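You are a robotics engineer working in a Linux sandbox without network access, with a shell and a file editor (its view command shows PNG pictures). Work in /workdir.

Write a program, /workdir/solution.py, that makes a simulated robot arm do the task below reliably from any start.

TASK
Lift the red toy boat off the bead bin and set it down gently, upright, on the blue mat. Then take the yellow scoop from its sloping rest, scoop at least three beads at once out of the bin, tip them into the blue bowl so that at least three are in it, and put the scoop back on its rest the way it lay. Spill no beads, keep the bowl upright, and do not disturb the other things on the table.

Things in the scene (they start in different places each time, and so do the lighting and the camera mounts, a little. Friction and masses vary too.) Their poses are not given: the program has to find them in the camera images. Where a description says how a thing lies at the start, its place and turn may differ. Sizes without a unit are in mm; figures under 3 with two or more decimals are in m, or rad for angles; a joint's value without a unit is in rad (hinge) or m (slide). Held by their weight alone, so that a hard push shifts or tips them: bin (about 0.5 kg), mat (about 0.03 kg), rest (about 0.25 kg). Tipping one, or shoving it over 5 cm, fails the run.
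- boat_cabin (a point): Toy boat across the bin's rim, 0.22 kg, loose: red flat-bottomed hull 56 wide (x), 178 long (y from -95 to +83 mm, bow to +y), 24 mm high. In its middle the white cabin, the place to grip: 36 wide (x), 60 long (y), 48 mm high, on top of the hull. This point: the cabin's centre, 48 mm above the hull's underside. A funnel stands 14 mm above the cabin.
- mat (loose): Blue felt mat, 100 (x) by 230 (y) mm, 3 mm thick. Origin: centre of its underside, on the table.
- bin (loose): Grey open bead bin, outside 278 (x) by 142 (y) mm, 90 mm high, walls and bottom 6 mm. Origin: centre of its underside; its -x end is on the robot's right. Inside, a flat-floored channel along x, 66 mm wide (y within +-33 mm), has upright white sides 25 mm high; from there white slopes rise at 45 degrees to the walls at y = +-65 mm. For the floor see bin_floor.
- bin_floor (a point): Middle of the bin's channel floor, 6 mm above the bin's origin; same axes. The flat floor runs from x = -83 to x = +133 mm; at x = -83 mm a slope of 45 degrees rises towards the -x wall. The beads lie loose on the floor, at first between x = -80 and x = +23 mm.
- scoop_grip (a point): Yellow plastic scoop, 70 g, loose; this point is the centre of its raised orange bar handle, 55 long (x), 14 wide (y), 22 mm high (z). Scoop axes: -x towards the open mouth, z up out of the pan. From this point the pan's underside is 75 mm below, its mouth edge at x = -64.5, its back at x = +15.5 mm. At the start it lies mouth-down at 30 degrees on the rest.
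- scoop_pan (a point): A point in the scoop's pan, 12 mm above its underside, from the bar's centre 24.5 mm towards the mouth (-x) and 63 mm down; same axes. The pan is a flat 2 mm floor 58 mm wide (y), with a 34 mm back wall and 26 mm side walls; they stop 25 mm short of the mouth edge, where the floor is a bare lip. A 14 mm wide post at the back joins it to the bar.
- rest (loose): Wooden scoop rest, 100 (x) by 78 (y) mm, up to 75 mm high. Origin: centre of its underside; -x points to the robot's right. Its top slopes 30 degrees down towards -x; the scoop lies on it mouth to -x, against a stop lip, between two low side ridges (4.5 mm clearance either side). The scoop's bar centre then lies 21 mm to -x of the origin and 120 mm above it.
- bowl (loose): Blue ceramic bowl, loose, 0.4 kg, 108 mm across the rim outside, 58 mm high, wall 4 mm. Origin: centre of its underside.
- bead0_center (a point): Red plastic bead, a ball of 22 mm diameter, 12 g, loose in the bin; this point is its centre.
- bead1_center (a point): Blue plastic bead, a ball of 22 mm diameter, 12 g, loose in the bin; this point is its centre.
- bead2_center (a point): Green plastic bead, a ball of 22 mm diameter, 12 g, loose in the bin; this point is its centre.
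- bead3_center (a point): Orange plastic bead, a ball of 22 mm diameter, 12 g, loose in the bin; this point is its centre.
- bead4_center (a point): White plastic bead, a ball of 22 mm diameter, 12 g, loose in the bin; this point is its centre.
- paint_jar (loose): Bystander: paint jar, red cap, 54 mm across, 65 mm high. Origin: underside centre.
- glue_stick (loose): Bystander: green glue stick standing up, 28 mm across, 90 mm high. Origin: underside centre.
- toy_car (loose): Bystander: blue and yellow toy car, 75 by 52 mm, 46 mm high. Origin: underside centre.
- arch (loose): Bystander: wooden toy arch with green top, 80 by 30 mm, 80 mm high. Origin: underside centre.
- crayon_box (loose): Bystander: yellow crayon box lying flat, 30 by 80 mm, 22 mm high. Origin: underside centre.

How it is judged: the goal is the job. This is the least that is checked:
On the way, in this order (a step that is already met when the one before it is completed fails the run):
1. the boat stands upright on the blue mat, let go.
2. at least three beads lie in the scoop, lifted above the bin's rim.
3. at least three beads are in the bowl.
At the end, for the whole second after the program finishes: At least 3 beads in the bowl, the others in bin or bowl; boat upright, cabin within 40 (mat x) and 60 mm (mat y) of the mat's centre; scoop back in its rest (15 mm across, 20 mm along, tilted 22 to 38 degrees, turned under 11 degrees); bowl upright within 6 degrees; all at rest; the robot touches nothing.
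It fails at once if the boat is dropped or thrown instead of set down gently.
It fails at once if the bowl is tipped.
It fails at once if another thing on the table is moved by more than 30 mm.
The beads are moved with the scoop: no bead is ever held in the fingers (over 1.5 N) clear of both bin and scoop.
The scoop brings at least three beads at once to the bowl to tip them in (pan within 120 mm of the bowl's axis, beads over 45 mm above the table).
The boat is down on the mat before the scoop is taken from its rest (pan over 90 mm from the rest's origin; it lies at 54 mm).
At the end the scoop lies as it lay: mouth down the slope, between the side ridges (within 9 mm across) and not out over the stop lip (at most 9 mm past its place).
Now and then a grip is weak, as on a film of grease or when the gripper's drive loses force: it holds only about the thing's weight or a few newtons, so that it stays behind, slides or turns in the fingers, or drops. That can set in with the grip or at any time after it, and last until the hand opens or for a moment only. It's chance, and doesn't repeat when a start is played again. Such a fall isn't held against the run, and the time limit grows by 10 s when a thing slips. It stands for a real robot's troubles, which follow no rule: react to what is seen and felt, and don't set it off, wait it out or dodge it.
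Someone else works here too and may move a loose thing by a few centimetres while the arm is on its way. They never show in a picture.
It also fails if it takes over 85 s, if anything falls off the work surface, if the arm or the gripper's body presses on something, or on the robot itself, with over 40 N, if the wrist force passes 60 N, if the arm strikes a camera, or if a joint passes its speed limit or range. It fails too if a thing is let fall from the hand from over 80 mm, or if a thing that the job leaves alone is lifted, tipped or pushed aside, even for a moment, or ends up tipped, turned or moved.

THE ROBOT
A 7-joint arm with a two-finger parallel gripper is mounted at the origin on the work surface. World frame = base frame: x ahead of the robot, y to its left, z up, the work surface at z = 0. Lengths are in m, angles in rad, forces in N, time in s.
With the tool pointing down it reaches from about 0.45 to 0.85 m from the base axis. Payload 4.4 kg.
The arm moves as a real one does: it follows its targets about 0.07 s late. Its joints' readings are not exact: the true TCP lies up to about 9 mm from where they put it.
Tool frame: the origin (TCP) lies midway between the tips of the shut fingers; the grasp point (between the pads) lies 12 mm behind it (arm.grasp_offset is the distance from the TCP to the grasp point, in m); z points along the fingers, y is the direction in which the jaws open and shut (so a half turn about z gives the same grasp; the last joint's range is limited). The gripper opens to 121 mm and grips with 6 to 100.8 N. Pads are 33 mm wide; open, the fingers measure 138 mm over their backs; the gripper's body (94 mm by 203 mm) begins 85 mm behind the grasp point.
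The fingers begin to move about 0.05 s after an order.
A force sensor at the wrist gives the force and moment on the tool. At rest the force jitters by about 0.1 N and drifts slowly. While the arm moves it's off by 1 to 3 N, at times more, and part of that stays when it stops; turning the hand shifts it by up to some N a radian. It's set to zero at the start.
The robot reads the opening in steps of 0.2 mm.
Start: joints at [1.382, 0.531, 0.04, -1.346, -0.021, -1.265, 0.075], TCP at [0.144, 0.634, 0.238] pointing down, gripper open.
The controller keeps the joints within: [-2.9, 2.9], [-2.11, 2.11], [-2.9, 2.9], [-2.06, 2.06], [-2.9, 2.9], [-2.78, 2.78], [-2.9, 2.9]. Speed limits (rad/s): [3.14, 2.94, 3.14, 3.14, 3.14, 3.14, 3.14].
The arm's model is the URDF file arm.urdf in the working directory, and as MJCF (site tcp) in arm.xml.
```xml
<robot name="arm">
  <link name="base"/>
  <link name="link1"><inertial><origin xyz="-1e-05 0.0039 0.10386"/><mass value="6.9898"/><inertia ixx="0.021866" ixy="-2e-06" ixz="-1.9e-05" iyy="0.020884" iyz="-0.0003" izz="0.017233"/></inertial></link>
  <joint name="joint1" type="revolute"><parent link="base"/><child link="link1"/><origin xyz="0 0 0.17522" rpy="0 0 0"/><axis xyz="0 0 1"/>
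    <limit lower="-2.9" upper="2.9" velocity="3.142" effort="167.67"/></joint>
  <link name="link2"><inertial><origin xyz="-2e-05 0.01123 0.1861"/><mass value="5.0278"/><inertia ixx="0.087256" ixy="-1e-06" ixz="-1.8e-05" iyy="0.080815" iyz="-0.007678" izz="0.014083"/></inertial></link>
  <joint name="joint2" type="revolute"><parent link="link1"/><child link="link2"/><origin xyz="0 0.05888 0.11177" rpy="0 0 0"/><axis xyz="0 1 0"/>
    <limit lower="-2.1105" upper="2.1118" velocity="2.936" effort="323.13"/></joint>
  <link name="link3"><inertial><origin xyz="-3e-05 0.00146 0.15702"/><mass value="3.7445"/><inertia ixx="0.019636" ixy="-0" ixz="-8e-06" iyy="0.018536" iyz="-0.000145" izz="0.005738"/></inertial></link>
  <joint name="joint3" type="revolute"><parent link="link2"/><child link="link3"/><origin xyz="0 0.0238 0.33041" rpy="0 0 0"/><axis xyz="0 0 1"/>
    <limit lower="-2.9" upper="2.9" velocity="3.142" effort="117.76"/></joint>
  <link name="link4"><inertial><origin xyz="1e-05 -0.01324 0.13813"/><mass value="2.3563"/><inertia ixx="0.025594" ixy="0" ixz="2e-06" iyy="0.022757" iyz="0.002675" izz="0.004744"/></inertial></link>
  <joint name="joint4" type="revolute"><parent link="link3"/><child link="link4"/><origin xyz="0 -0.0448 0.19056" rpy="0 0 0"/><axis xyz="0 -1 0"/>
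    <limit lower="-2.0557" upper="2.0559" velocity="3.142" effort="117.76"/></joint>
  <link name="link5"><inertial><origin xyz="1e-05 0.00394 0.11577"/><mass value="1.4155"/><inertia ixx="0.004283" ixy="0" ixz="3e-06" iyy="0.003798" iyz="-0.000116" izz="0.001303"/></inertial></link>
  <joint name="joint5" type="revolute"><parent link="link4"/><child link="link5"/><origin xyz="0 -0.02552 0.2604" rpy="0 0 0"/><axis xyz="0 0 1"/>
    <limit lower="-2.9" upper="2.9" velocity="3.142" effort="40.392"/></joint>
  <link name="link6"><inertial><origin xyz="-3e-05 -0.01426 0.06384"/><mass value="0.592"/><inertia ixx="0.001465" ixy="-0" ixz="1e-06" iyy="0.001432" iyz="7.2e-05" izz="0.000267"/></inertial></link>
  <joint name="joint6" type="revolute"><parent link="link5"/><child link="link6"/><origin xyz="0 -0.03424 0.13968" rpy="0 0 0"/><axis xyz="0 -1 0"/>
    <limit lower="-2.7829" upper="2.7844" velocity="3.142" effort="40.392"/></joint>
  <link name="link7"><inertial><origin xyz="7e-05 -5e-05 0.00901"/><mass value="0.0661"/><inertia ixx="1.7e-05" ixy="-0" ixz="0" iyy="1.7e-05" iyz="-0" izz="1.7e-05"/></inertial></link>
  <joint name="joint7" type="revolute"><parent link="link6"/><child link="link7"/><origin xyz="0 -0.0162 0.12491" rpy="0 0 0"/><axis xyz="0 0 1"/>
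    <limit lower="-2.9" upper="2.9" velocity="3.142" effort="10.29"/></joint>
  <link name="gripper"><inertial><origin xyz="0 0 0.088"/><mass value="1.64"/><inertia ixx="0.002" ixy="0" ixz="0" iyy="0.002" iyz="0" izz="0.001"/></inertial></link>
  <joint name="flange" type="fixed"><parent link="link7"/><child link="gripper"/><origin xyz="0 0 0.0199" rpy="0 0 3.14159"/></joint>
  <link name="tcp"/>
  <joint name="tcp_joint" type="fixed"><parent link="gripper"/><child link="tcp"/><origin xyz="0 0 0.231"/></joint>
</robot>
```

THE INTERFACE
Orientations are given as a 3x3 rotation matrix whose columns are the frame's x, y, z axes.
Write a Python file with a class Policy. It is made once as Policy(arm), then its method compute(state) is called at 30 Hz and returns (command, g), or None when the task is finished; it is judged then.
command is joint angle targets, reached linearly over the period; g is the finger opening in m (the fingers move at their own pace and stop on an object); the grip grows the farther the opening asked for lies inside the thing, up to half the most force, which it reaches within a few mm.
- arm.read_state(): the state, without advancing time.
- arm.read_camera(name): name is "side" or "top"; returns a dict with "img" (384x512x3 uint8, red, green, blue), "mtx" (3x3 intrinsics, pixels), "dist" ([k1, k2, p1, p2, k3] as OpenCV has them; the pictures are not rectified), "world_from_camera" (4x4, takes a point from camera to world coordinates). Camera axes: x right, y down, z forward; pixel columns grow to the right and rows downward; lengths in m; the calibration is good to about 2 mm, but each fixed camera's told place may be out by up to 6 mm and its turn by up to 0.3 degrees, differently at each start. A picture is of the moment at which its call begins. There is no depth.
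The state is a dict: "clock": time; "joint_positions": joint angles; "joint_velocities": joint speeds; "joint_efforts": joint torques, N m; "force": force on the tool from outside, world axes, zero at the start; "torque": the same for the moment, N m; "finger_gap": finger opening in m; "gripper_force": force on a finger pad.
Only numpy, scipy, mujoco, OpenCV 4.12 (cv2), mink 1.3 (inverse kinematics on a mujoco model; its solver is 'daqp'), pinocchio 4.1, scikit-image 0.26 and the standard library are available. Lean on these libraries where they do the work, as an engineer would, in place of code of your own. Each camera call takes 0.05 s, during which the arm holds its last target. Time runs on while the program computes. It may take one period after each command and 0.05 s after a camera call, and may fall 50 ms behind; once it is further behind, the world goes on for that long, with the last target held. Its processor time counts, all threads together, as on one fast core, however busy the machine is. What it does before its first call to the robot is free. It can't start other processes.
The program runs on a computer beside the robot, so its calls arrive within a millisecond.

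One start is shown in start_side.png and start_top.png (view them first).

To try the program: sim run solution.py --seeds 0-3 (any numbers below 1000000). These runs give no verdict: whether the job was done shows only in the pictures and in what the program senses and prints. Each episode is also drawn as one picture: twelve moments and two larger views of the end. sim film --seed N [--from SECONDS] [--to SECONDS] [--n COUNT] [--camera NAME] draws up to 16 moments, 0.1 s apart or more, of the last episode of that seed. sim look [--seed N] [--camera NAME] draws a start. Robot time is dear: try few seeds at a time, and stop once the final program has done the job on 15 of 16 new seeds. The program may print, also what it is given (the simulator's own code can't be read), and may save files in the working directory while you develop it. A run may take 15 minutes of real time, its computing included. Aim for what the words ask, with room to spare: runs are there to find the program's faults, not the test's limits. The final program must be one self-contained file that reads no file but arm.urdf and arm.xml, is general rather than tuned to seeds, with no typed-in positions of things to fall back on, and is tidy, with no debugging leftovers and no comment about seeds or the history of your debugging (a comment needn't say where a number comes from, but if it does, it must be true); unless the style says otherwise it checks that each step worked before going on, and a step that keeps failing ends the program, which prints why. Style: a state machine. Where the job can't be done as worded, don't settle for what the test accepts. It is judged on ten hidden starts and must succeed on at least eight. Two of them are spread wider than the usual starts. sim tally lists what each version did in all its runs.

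View /workdir/start_side.png

View /workdir/start_top.png

```bash
cd /workdir; ls -la; cat arm.xml; sim --help; nproc; python -V
```

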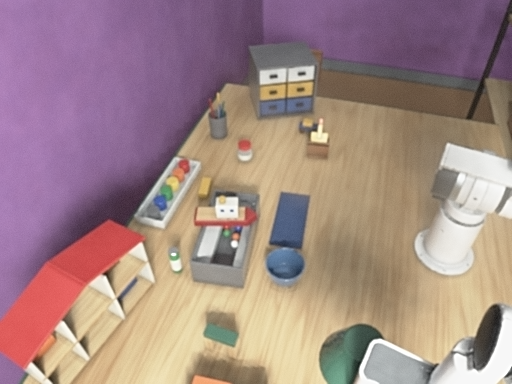

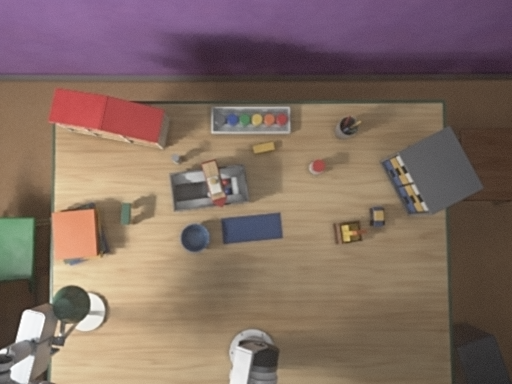

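```text
total 540
drwxr-xr-x  3 agent agent   4096 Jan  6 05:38 .
drwxr-xr-x 23 root  root    4096 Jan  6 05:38 ..
-rw-r--r--  1 agent agent   3484 Jan  1  1970 arm.urdf
-rw-r--r--  1 agent agent   2417 Jan  1  1970 arm.xml
drwxr-xr-x  2 agent agent   4096 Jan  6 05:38 pics
-rw-r--r--  1 agent agent 274383 Jan  1  1970 start_side.png
-rw-r--r--  1 agent agent 255921 Jan  1  1970 start_top.png
<mujoco model="arm">
  <compiler angle="radian" eulerseq="XYZ"/>
  <worldbody>
    <body name="link1" pos="0 0 0.17522" euler="0 0 0">
      <joint name="joint1" axis="0 0 1" range="-2.9 2.9" armature="4.79"/>
      <inertial pos="-1e-05 0.0039 0.10386" mass="6.9898" fullinertia="0.021866 0.020884 0.017233 -2e-06 -1.9e-05 -0.0003"/>
      <body name="link2" pos="0 0.05888 0.11177" euler="0 0 0">
        <joint name="joint2" axis="0 1 0" range="-2.1105 2.1118" armature="12.2"/>
        <inertial pos="-2e-05 0.01123 0.1861" mass="5.0278" fullinertia="0.087256 0.080815 0.014083 -1e-06 -1.8e-05 -0.007678"/>
        <body name="link3" pos="0 0.0238 0.33041" euler="0 0 0">
          <joint name="joint3" axis="0 0 1" range="-2.9 2.9" armature="2.65"/>
          <inertial pos="-3e-05 0.00146 0.15702" mass="3.7445" fullinertia="0.019636 0.018536 0.005738 -0 -8e-06 -0.000145"/>
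          <body name="link4" pos="0 -0.0448 0.19056" euler="0 0 0">
            <joint name="joint4" axis="0 -1 0" range="-2.0557 2.0559" armature="1.63"/>
            <inertial pos="1e-05 -0.01324 0.13813" mass="2.3563" fullinertia="0.025594 0.022757 0.004744 0 2e-06 0.002675"/>
            <body name="link5" pos="0 -0.02552 0.2604" euler="0 0 0">
              <joint name="joint5" axis="0 0 1" range="-2.9 2.9" armature="0.284"/>
              <inertial pos="1e-05 0.00394 0.11577" mass="1.4155" fullinertia="0.004283 0.003798 0.001303 0 3e-06 -0.000116"/>
              <body name="link6" pos="0 -0.03424 0.13968" euler="0 0 0">
                <joint name="joint6" axis="0 -1 0" range="-2.7829 2.7844" armature="0.27"/>
                <inertial pos="-3e-05 -0.01426 0.06384" mass="0.592" fullinertia="0.001465 0.001432 0.000267 -0 1e-06 7.2e-05"/>
                <body name="link7" pos="0 -0.0162 0.12491" euler="0 0 0">
                  <joint name="joint7" axis="0 0 1" range="-2.9 2.9" armature="0.0303"/>
                  <inertial pos="7e-05 -5e-05 0.00901" mass="0.0661" fullinertia="1.7e-05 1.7e-05 1.7e-05 -0 0 -0"/>
                  <body name="gripper" pos="0 0 0.0199" euler="0 0 3.14159">
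                    <inertial pos="0 0 0.088" mass="1.64" diaginertia="0.002 0.002 0.001"/>
                    <site name="tcp" pos="0 0 0.231"/>
                  </body>
                </body>
              </body>
            </body>
          </body>
        </body>
      </body>
    </body>
  </worldbody>
</mujoco>usage: sim [-h] {run,look,film,tally} ...

positional arguments:
  {run,look,film,tally}

options:
  -h, --help            show this help message and exit
4
Python 3.13.15
```

```bash
cd /workdir; for c in run look film tally; do sim $c --help; done; ls pics; sim tally; python -c "
import mujoco, scipy, numpy; print(mujoco.__version__, scipy.__version__, numpy.__version__)"; pip list 2>/dev/null
```

```bash
cd /workdir; mkdir -p dev; python -c "
import cv2
t=cv2.imread('start_top.png'); s=cv2.imread('start_side.png'); print(t.shape)
cv2.imwrite('dev/t.png',cv2.resize(t[130:270,150:400],None,fx=6,fy=6,interpolation=cv2.INTER_CUBIC))
cv2.imwrite('dev/s.png',cv2.resize(s[100:300,160:360],None,fx=6,fy=6,interpolation=cv2.INTER_CUBIC))
"
```

```text
usage: sim run [-h] [--seeds SEEDS] [--film] program

positional arguments:
  program

options:
  -h, --help     show this help message and exit
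  --seeds SEEDS
  --film
usage: sim look [-h] [--seed SEED] [--camera CAMERA]

options:
  -h, --help       show this help message and exit
  --seed SEED
  --camera CAMERA
usage: sim film [-h] [--seed SEED] [--from START] [--to STOP] [--n N]
                [--camera CAMERA]

options:
  -h, --help       show this help message and exit
  --seed SEED
  --from START
  --to STOP
  --n N
  --camera CAMERA
usage: sim tally [-h] [program]

positional arguments:
  program

options:
  -h, --help  show this help message and exit
no runs yet
3.10.0 1.16.1 2.3.5
```

```text
(384, 512, 3)
```

View /workdir/dev/t.png

View /workdir/dev/s.png

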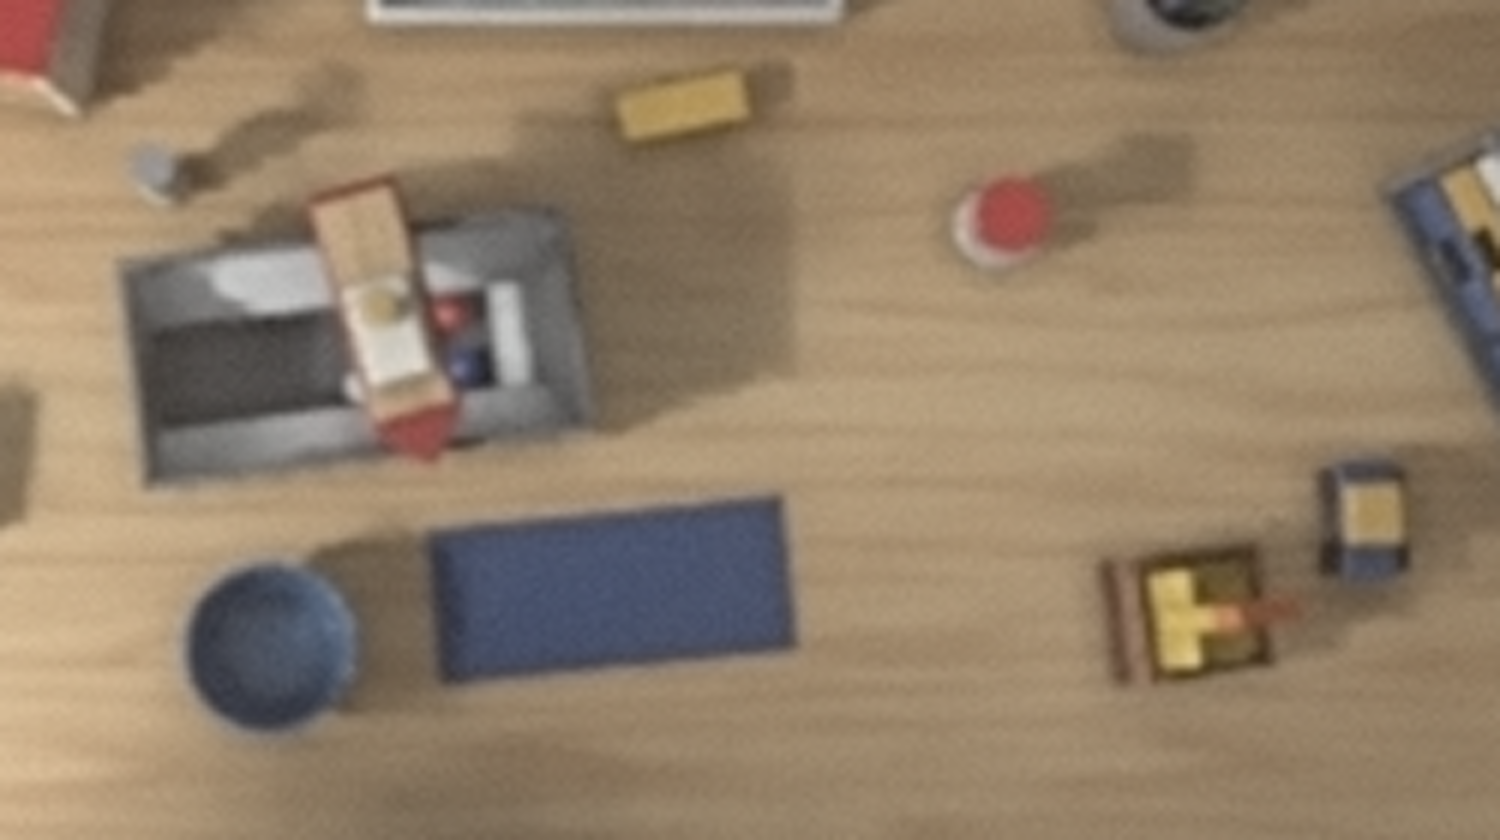

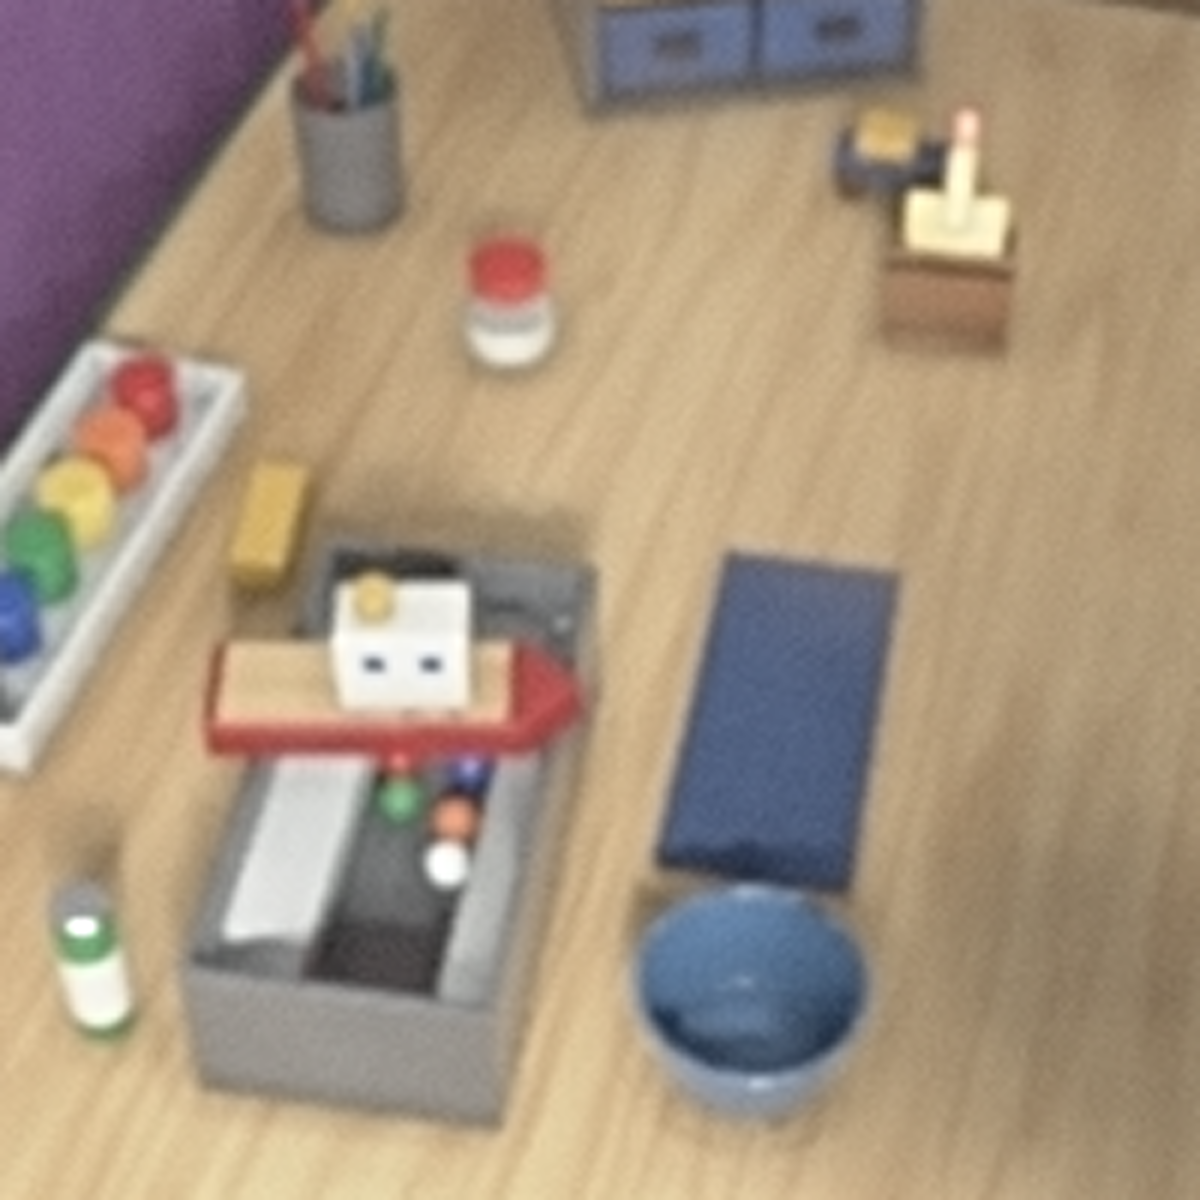

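```bash
cd /workdir; mkdir -p dev/starts; cat > dev/probe.py <<'E'
import numpy as np, pickle, os, time
class Policy:
    def __init__(s, arm): s.arm=arm
    def compute(s, st):
        d={n:[s.arm.read_camera(n) for _ in range(2)] for n in ('top','side')}
        d['state']=st
        k=len(os.listdir('/workdir/dev/starts'))
        fn='/workdir/dev/starts/%03d_%d.pkl'%(k,time.time_ns()%10**9)
        pickle.dump(d,open(fn,'wb'))
        print(fn)
        if k==0:
            print(st, s.arm.grasp_offset, [a for a in dir(s.arm) if not a.startswith('_')])
            for n in ('top','side'): print({k:v for k,v in d[n][0].items() if k!='img'})
        return None
E
time sim run dev/probe.py --seeds 0-11; ls dev/starts pics
```

```text
seed 0: ran (1.5 s)
  peaks (forces smoothed over 0.04 s; joint_speed as a share of its limit): {'wrist_N': 0.03, 'joint_speed': 0.0}
  printed:
    /workdir/dev/starts/000_7798691.pkl
    {'clock': 0.0, 'joint_positions': array([ 1.38229588,  0.53188703,  0.04037586, -1.34647803, -0.02126791,
           -1.26500663,  0.07540726]), 'joint_velocities': array([-0.00151785, -0.00048144, -0.00076696, -0.00013186,  0.00038298,
            0.00195086,  0.0005169 ]), 'joint_efforts': array([-2.06241548e-02, -4.67019980e+01, -2.21374316e+00,  1.66121203e+01,
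           -1.05258324e+00, -7.71568831e-02,  2.01078140e-02]), 'force': array([0., 0., 0.]), 'torque': array([-0.00293885, -0.00190095, -0.00442049]), 'gripper_force': 0.0, 'finger_gap': 0.121} 0.0115 ['Unreachable', 'grasp_offset', 'read_camera', 'read_state']
    {'mtx': array([[473.96225919,   0.        , 254.11051731],
           [  0.        , 473.96225919, 195.66340423],
           [  0.        ,   0.        ,   1.        ]]), 'dist': array([0.03046773, 0.        , 0.        , 0.        , 0.        ]), 'world_from_camera': array([[-7.35746288e-03, -9.98193382e-01,  5.96308623e-02,
             4.76773568e-01],
           [-9.99972551e-01,  7.29221494e-03, -1.31174070e-03,
            -5.94889105e-03],
           [ 8.74529820e-04, -5.96388766e-02, -9.98219635e-01,
             1.82474090e+00],
           [ 0.00000000e+00,  0.00000000e+00,  0.00000000e+00,
             1.00000000e+00]])}
    {'mtx': array([[409.60611881,   0.        , 254.4181031 ],
           [  0.        , 409.60611881, 194.80667232],
           [  0.        ,   0.        ,   1.        ]]), 'dist': array([-0.07727539,  0.        ,  0.        ,  0.        ,  0.        ]), 'world_from_camera': array([[-0.95492431, -0.21436632,  0.20534518,  0.32867177],
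           [-0.29648659,  0.65455445, -0.6954525 ,  0.8436476 ],
           [ 0.01467199, -0.72498659, -0.68860669,  0.94417378],
           [ 0.        ,  0.        ,  0.        ,  1.        ]])}
seed 1: ran (1.5 s)
  peaks (forces smoothed over 0.04 s; joint_speed as a share of its limit): {'wrist_N': 0.03, 'joint_speed': 0.0}
  printed:
    /workdir/dev/starts/002_235239347.pkl
seed 2: ran (1.5 s)
  peaks (forces smoothed over 0.04 s; joint_speed as a share of its limit): {'wrist_N': 0.03, 'joint_speed': 0.0}
  printed:
    /workdir/dev/starts/001_231583127.pkl
seed 3: ran (1.5 s)
  peaks (forces smoothed over 0.04 s; joint_speed as a share of its limit): {'wrist_N': 0.03, 'joint_speed': 0.0}
  printed:
    /workdir/dev/starts/003_241954947.pkl
seed 4: ran (1.5 s)
  peaks (forces smoothed over 0.04 s; joint_speed as a share of its limit): {'wrist_N': 0.03, 'joint_speed': 0.0}
  printed:
    /workdir/dev/starts/006_409882138.pkl
seed 5: ran (1.5 s)
  peaks (forces smoothed over 0.04 s; joint_speed as a share of its limit): {'wrist_N': 0.03, 'joint_speed': 0.0}
  printed:
    /workdir/dev/starts/005_304058654.pkl
seed 6: ran (1.5 s)
  peaks (forces smoothed over 0.04 s; joint_speed as a share of its limit): {'wrist_N': 0.03, 'joint_speed': 0.0}
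  printed:
    /workdir/dev/starts/004_263801147.pkl
seed 7: ran (1.5 s)
  peaks (forces smoothed over 0.04 s; joint_speed as a share of its limit): {'wrist_N': 0.03, 'joint_speed': 0.0}
  printed:
    /workdir/dev/starts/007_619210666.pkl
seed 8: ran (1.5 s)
  peaks (forces smoothed over 0.04 s; joint_speed as a share of its limit): {'wrist_N': 0.03, 'joint_speed': 0.0}
  printed:
    /workdir/dev/starts/010_640211005.pkl
seed 9: ran (1.5 s)
  peaks (forces smoothed over 0.04 s; joint_speed as a share of its limit): {'wrist_N': 0.03, 'joint_speed': 0.0}
  printed:
    /workdir/dev/starts/008_168504614.pkl
seed 10: ran (1.5 s)
  peaks (forces smoothed over 0.04 s; joint_speed as a share of its limit): {'wrist_N': 0.03, 'joint_speed': 0.0}
  printed:
    /workdir/dev/starts/009_386008721.pkl
seed 11: ran (1.5 s)
  peaks (forces smoothed over 0.04 s; joint_speed as a share of its limit): {'wrist_N': 0.03, 'joint_speed': 0.0}
  printed:
    /workdir/dev/starts/011_992420335.pkl
12 run
dev/starts:
000_7798691.pkl
001_231583127.pkl
002_235239347.pkl
003_241954947.pkl
004_263801147.pkl
005_304058654.pkl
006_409882138.pkl
007_619210666.pkl
008_168504614.pkl
009_386008721.pkl
010_640211005.pkl
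011_992420335.pkl

pics:

real	0m10.275s
user	0m0.023s
sys	0m0.014s
```

```bash
cd /workdir/dev/starts; i=0; for f in 000* 002* 001* 003* 006* 005* 004* 007* 010* 008* 009* 011*; do mv $f s$i.pkl; i=$((i+1)); done; cd ..; python -c "
import cv2,pickle,numpy as np
D=[pickle.load(open(f'starts/s{i}.pkl','rb')) for i in range(12)]
for n,(y0,y1,x0,x1) in (('top',(90,300,100,420)),('side',(80,330,110,400))):
  T=[cv2.resize(d[n][0]['img'][y0:y1,x0:x1,::-1],None,fx=2,fy=2,interpolation=cv2.INTER_CUBIC) for d in D]
  cv2.imwrite(n+'_all.png',np.vstack([np.hstack(T[i*3:i*3+3]) for i in range(4)]))
np.set_printoptions(precision=3,suppress=True,linewidth=200)
for d in D:
  print(d['top'][0]['world_from_camera'][:3,3],d['top'][0]['mtx'][0,0],d['top'][0]['dist'][0],d['side'][0]['world_from_camera'][:3,3],d['side'][0]['mtx'][0,0],d['state']['joint_positions'], np.std(d['top'][0]['img'].astype(float)-d['top'][1]['img'])/1.41)
"
```

View /workdir/dev/top_all.png

View /workdir/dev/side_all.png

```text
[ 0.477 -0.006  1.825] 473.9622591946116 0.030467730996655056 [0.329 0.844 0.944] 409.60611881153625 [ 1.382  0.532  0.04  -1.346 -0.021 -1.265  0.075] 1.894451104371688
[0.459 0.005 1.846] 473.9622591946116 0.030467730996655056 [0.328 0.858 0.959] 409.60611881153625 [ 1.382  0.532  0.04  -1.346 -0.021 -1.265  0.075] 2.0134054664327756
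[0.471 0.022 1.851] 473.9622591946116 0.030467730996655056 [0.325 0.862 0.98 ] 409.60611881153625 [ 1.382  0.532  0.04  -1.346 -0.021 -1.265  0.075] 2.0531985372514487
[0.484 0.005 1.852] 473.9622591946116 0.030467730996655056 [0.308 0.868 0.945] 409.60611881153625 [ 1.382  0.532  0.04  -1.346 -0.021 -1.265  0.075] 1.9787860897385623
[ 0.46  -0.008  1.849] 473.9622591946116 0.030467730996655056 [0.344 0.831 0.973] 409.60611881153625 [ 1.382  0.532  0.04  -1.346 -0.021 -1.265  0.075] 1.96188462851692
[0.469 0.016 1.837] 473.9622591946116 0.030467730996655056 [0.311 0.855 0.964] 409.60611881153625 [ 1.382  0.532  0.04  -1.346 -0.021 -1.265  0.075] 2.022773288320293
[ 0.496 -0.01   1.839] 473.9622591946116 0.030467730996655056 [0.329 0.844 0.957] 409.60611881153625 [ 1.382  0.532  0.04  -1.346 -0.021 -1.265  0.075] 2.1079561386482295
[ 0.456 -0.005  1.83 ] 473.9622591946116 0.030467730996655056 [0.31  0.839 0.965] 409.60611881153625 [ 1.382  0.532  0.04  -1.346 -0.021 -1.265  0.075] 1.9680349526337735
[0.491 0.013 1.842] 473.9622591946116 0.030467730996655056 [0.343 0.845 0.983] 409.60611881153625 [ 1.382  0.532  0.04  -1.346 -0.021 -1.265  0.075] 2.171576620485173
[0.47  0.004 1.85 ] 473.9622591946116 0.030467730996655056 [0.342 0.86  0.967] 409.60611881153625 [ 1.382  0.532  0.04  -1.346 -0.021 -1.265  0.075] 1.9136128195082913
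[ 0.496 -0.005  1.856] 473.9622591946116 0.030467730996655056 [0.346 0.862 0.983] 409.60611881153625 [ 1.382  0.532  0.04  -1.346 -0.021 -1.265  0.075] 2.071253042775927
[ 0.466 -0.004  1.856] 473.9622591946116 0.030467730996655056 [0.335 0.842 0.987] 409.60611881153625 [ 1.382  0.532  0.04  -1.346 -0.021 -1.265  0.075] 1.9270446432852868
```

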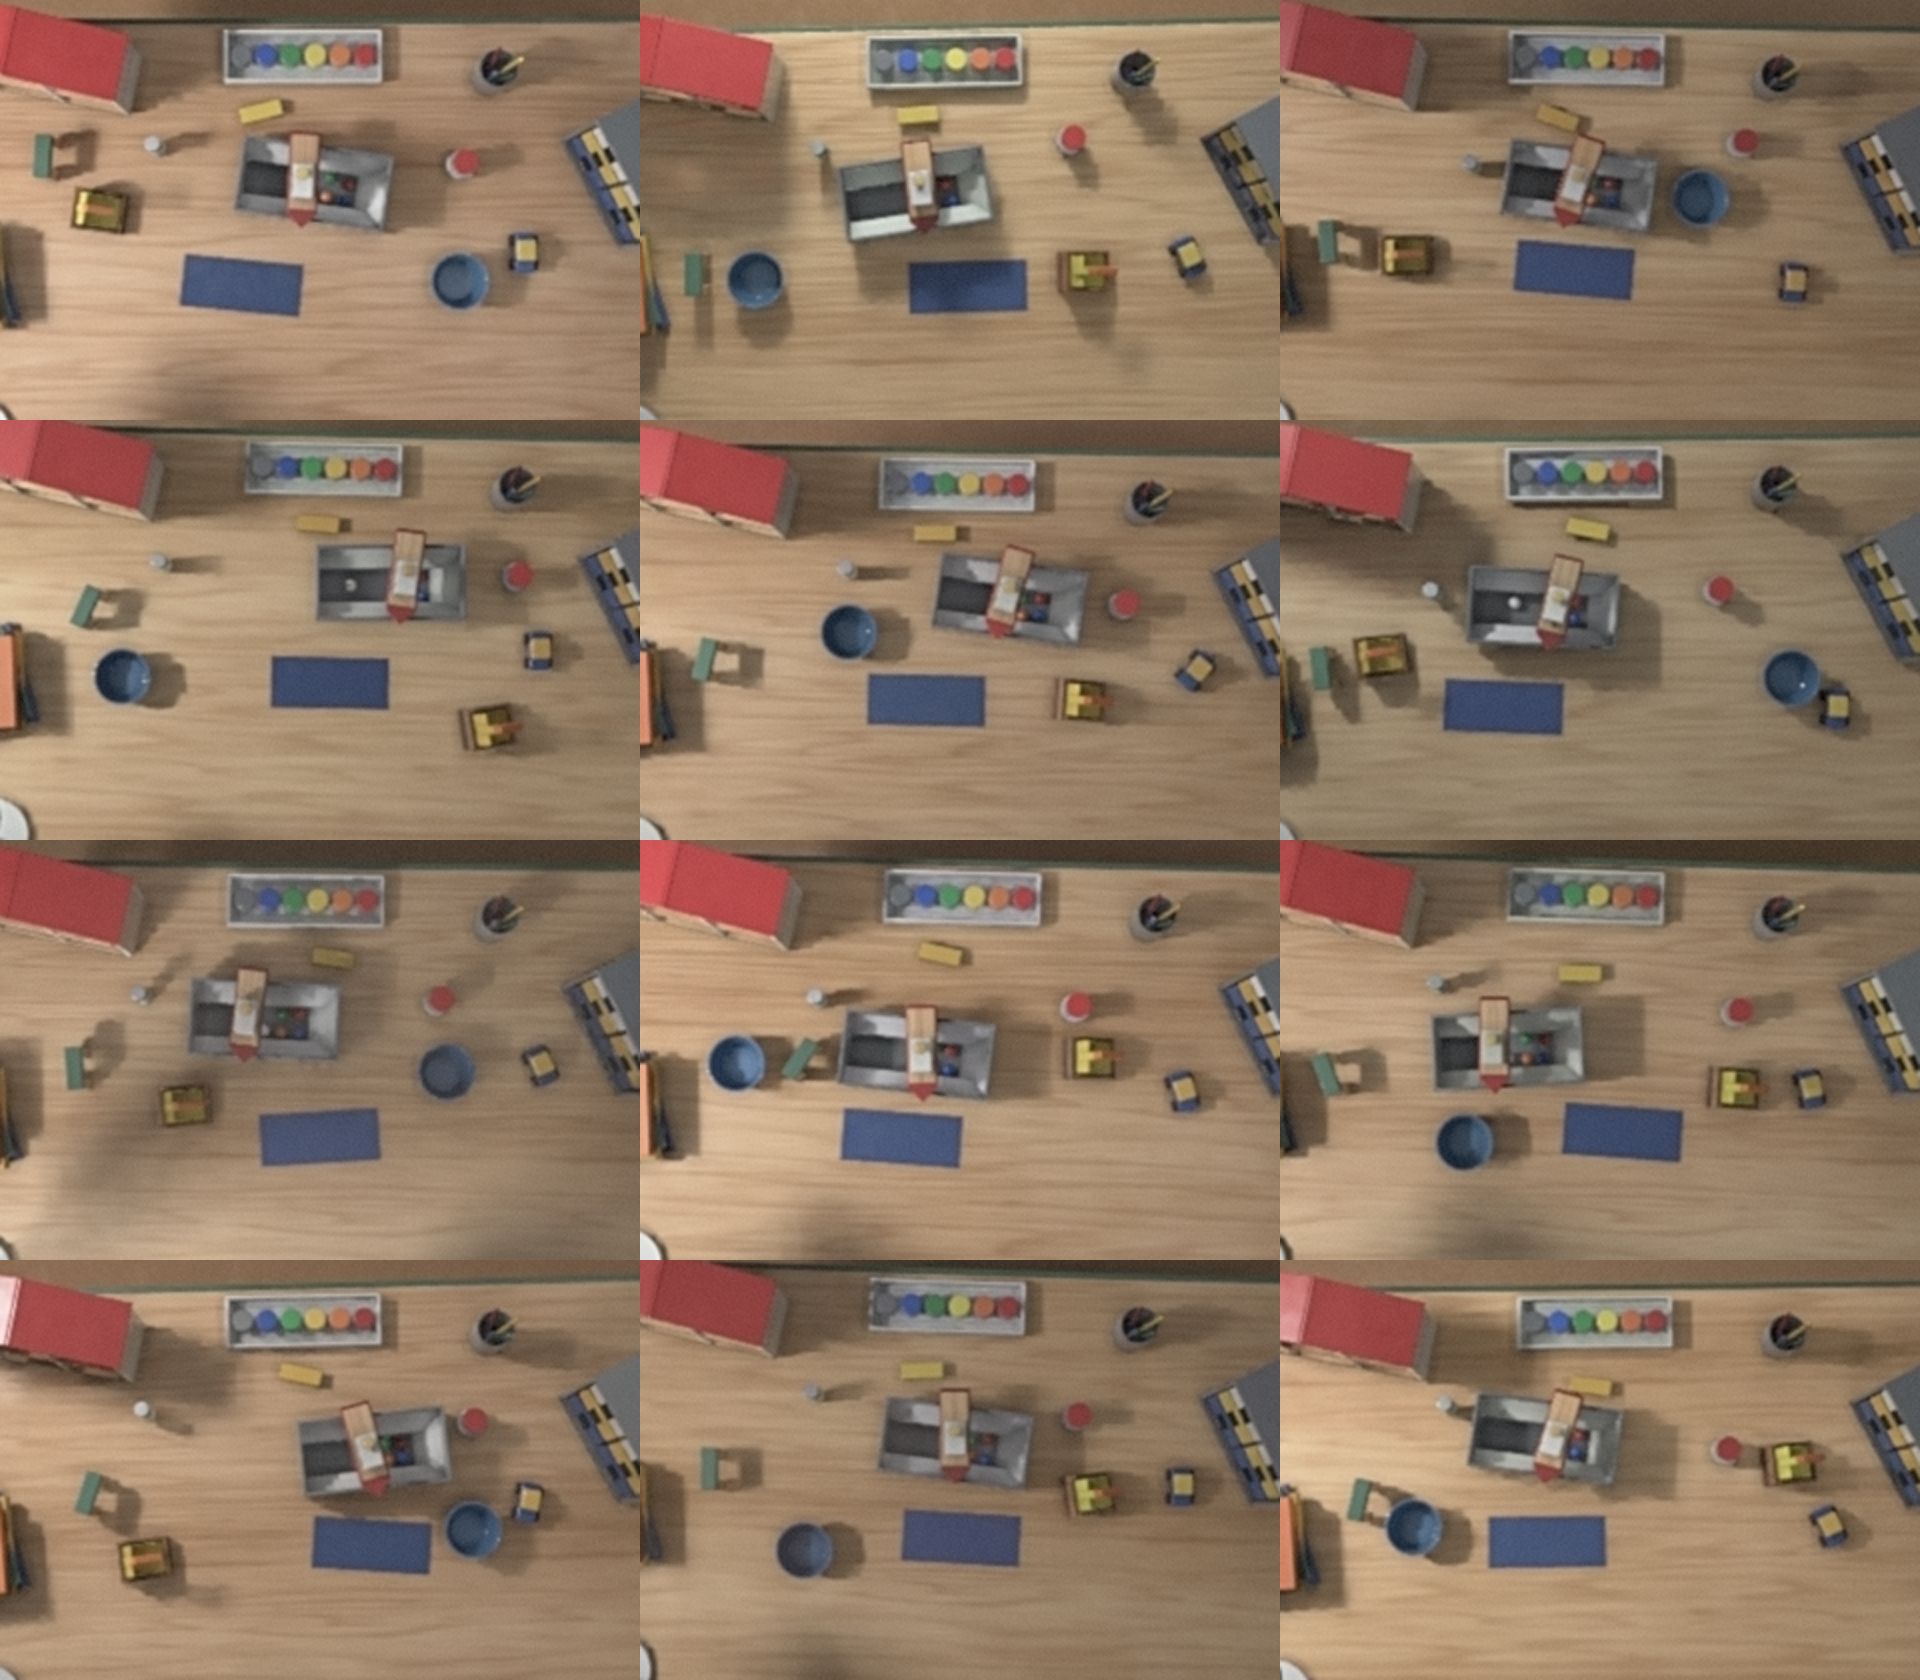

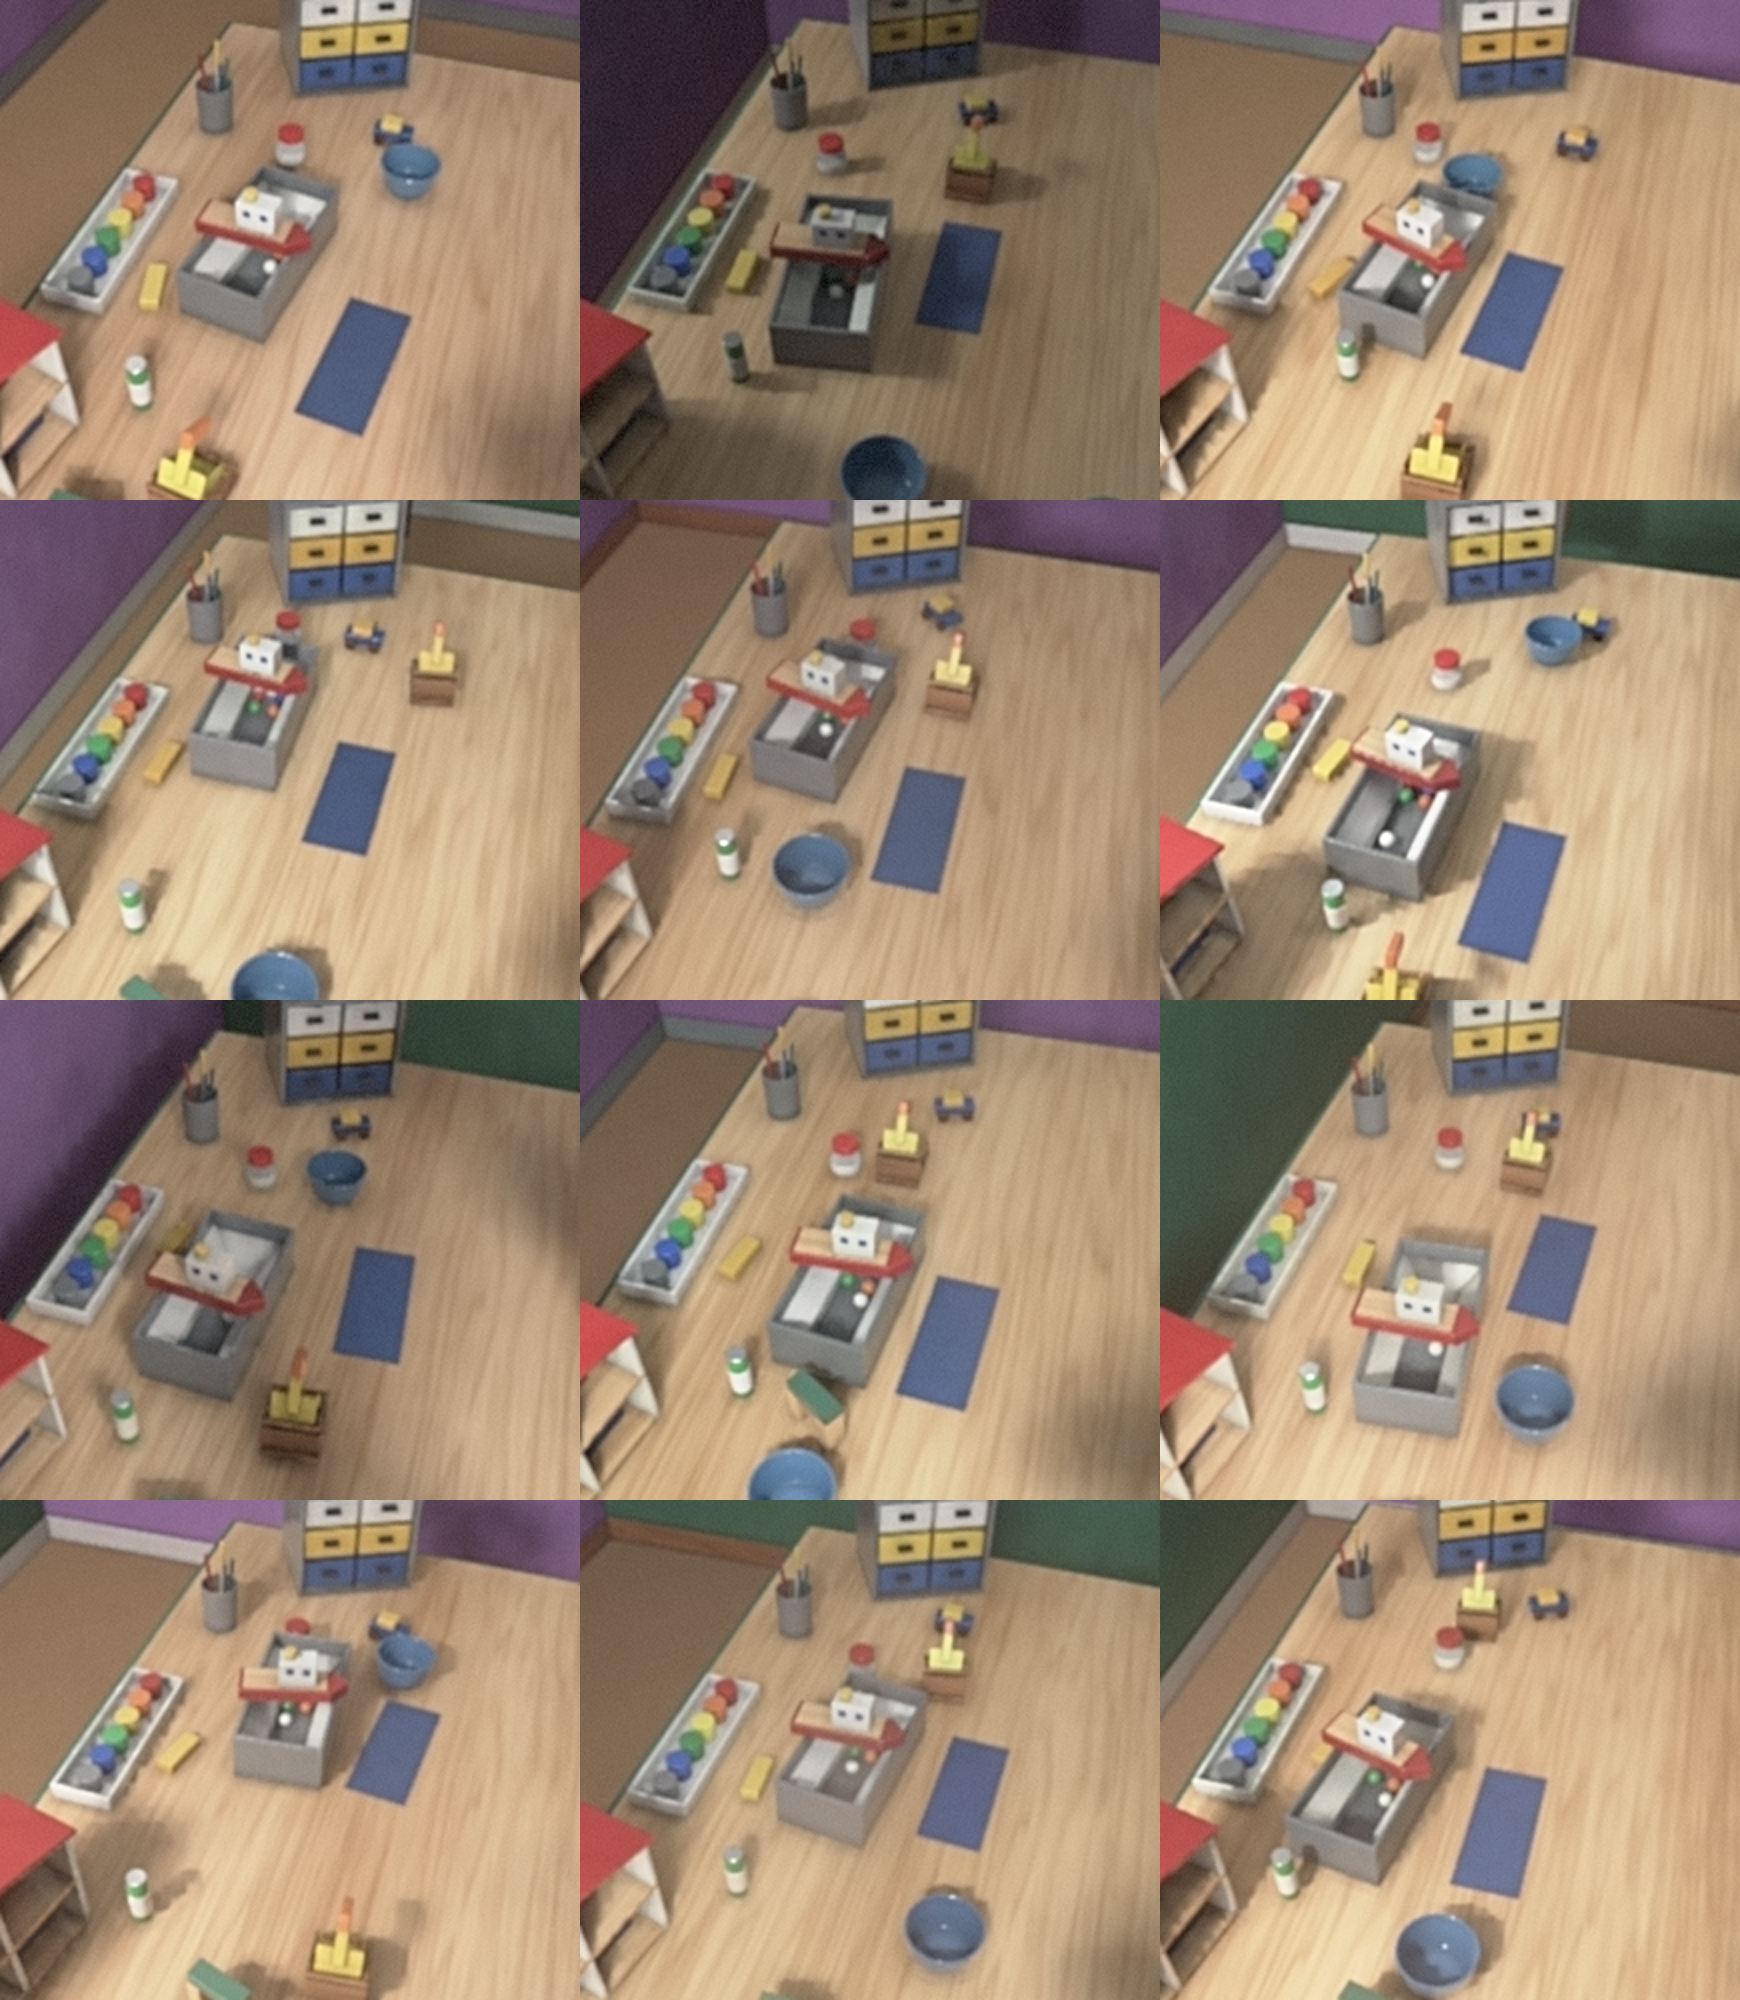

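```bash
cd /workdir; mkdir -p dev/g; cat > dev/probe2.py <<'E'
import numpy as np, pickle, os, time, mujoco, mink
from scipy.spatial.transform import Rotation as Rot, Slerp
class Policy:
    def __init__(s, arm):
        s.arm=arm
        s.m=mujoco.MjModel.from_xml_path('arm.xml'); s.c=mink.Configuration(s.m)
        s.t=mink.FrameTask('tcp','site',1.0,0.5,lm_damping=1e-3); s.p=mink.PostureTask(s.m,cost=[0,0,0.02,0,0,0,0]); s.p.set_target(np.zeros(7))
        s.gen=None; s.log=[]; s.trace=[]
    def ik(s,p,R):
        s.t.set_target(mink.SE3.from_rotation_and_translation(mink.SO3.from_matrix(R),p))
        for _ in range(3): s.c.integrate_inplace(mink.solve_ik(s.c,[s.t,s.p],1.0,'daqp',damping=1e-6),1.0)
        return s.c.q.copy()
    def go(s,p,R,T,g):
        X=s.c.get_transform_frame_to_world('tcp','site'); p0=X.translation().copy(); R0=X.rotation().as_matrix()
        sl=Slerp([0,1],Rot.from_matrix([R0,R])); n=int(T*30)
        a0,a1=np.arctan2(p0[1],p0[0]),np.arctan2(p[1],p[0]); r0,r1=np.hypot(*p0[:2]),np.hypot(*p[:2])
        for i in range(1,n+1):
            u=i/n; u=u**3*(10-15*u+6*u*u); a=a0+(a1-a0)*u; r=r0+(r1-r0)*u
            yield s.ik(np.array([r*np.cos(a),r*np.sin(a),p0[2]+(p[2]-p0[2])*u]),sl(u).as_matrix()),g
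        for i in range(12): yield s.c.q.copy(),g
        s.log.append(dict(state=s.arm.read_state(),q=s.c.q.copy(),top=s.arm.read_camera('top'),side=s.arm.read_camera('side')))
        print(np.round(s.c.q,2), np.round(s.st['force'],2), np.round(s.st['torque'],3), s.st['finger_gap'],np.round(s.st['joint_positions']-s.c.q,4))
    def run(s):
        s.c.update(s.st['joint_positions'])
        X=s.c.get_transform_frame_to_world('tcp','site'); print(X.as_matrix())
        R0=X.rotation().as_matrix()
        def R(yaw,pitch=0):
            return (Rot.from_euler('z',yaw,degrees=True)*Rot.from_euler('y',pitch,degrees=True)*Rot.from_euler('y',180,degrees=True)).as_matrix()
        yield from s.go(X.translation()+[0,0,0.05],R0,0.5,0.121)
        yield from s.go(np.array([.48,.35,.25]),R(90),1.5,0.121)
        yield from s.go(np.array([.48,.35,.25]),R(90,-20),0.8,0.05)
        yield from s.go(np.array([.66,.0,.25]),R(0),1.7,0.121)
        yield from s.go(np.array([.48,.0,.12]),R(90),1.7,0.0)
        yield from s.go(np.array([.48,.0,.25]),R(90,35),1.2,0.05)
        yield from s.go(np.array([.48,-.35,.22]),R(90,-15),1.7,0.07)
        pickle.dump((s.log,s.trace),open('/workdir/dev/g/log.pkl','wb'))
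    def compute(s, st):
        s.st=st
        if s.gen is None: s.gen=s.run()
        r=next(s.gen,None); s.trace.append((st,r)); return r
E
python - <<'E'
import sys; sys.path.insert(0,'dev')
import numpy as np, probe2
class A:
    def read_state(s): return {}
    def read_camera(s,n): return None
p=probe2.Policy(A()); q=np.array([1.382, 0.531, 0.04, -1.346, -0.021, -1.265, 0.075]); mx=0
while True:
    r=p.compute(dict(joint_positions=q,force=np.zeros(3),torque=np.zeros(3),finger_gap=0))
    if r is None: break
    mx=max(mx,abs(r[0]-q).max()*30); q=r[0]
print(mx)
E
```

```text
[[ 2.21131038e-01  9.75244079e-01 -2.22689116e-04  1.43800205e-01]
 [ 9.75244105e-01 -2.21131035e-01  4.00231829e-05  6.33774205e-01]
 [-1.02111026e-05 -2.26026616e-04 -9.99999974e-01  2.38535033e-01]
 [ 0.00000000e+00  0.00000000e+00  0.00000000e+00  1.00000000e+00]]
[ 1.41  0.51  0.   -1.25  0.   -1.38  0.06] [0. 0. 0.] [0. 0. 0.] 0 [0. 0. 0. 0. 0. 0. 0.]
[ 0.69  0.43 -0.   -1.49  0.   -1.23  2.26] [0. 0. 0.] [0. 0. 0.] 0 [0. 0. 0. 0. 0. 0. 0.]
[ 0.5   0.33  0.   -1.66  0.36 -1.02  1.9 ] [0. 0. 0.] [0. 0. 0.] 0 [0. 0. 0. 0. 0. 0. 0.]
[ 0.37  0.74 -0.66 -1.15  0.44 -1.38  2.9 ] [0. 0. 0.] [0. 0. 0.] 0 [0. 0. 0. 0. 0. 0. 0.]
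[ 0.08  0.37  0.   -1.96 -0.   -0.81  1.65] [0. 0. 0.] [0. 0. 0.] 0 [0. 0. 0. 0. 0. 0. 0.]
[ 0.48  0.37 -0.   -1.84 -0.56 -1.3   2.3 ] [0. 0. 0.] [0. 0. 0.] 0 [0. 0. 0. 0. 0. 0. 0.]
[-0.69  0.57  0.   -1.34  0.2  -1.4   0.83] [0. 0. 0.] [0. 0. 0.] 0 [0. 0. 0. 0. 0. 0. 0.]
2.772436668973622
```

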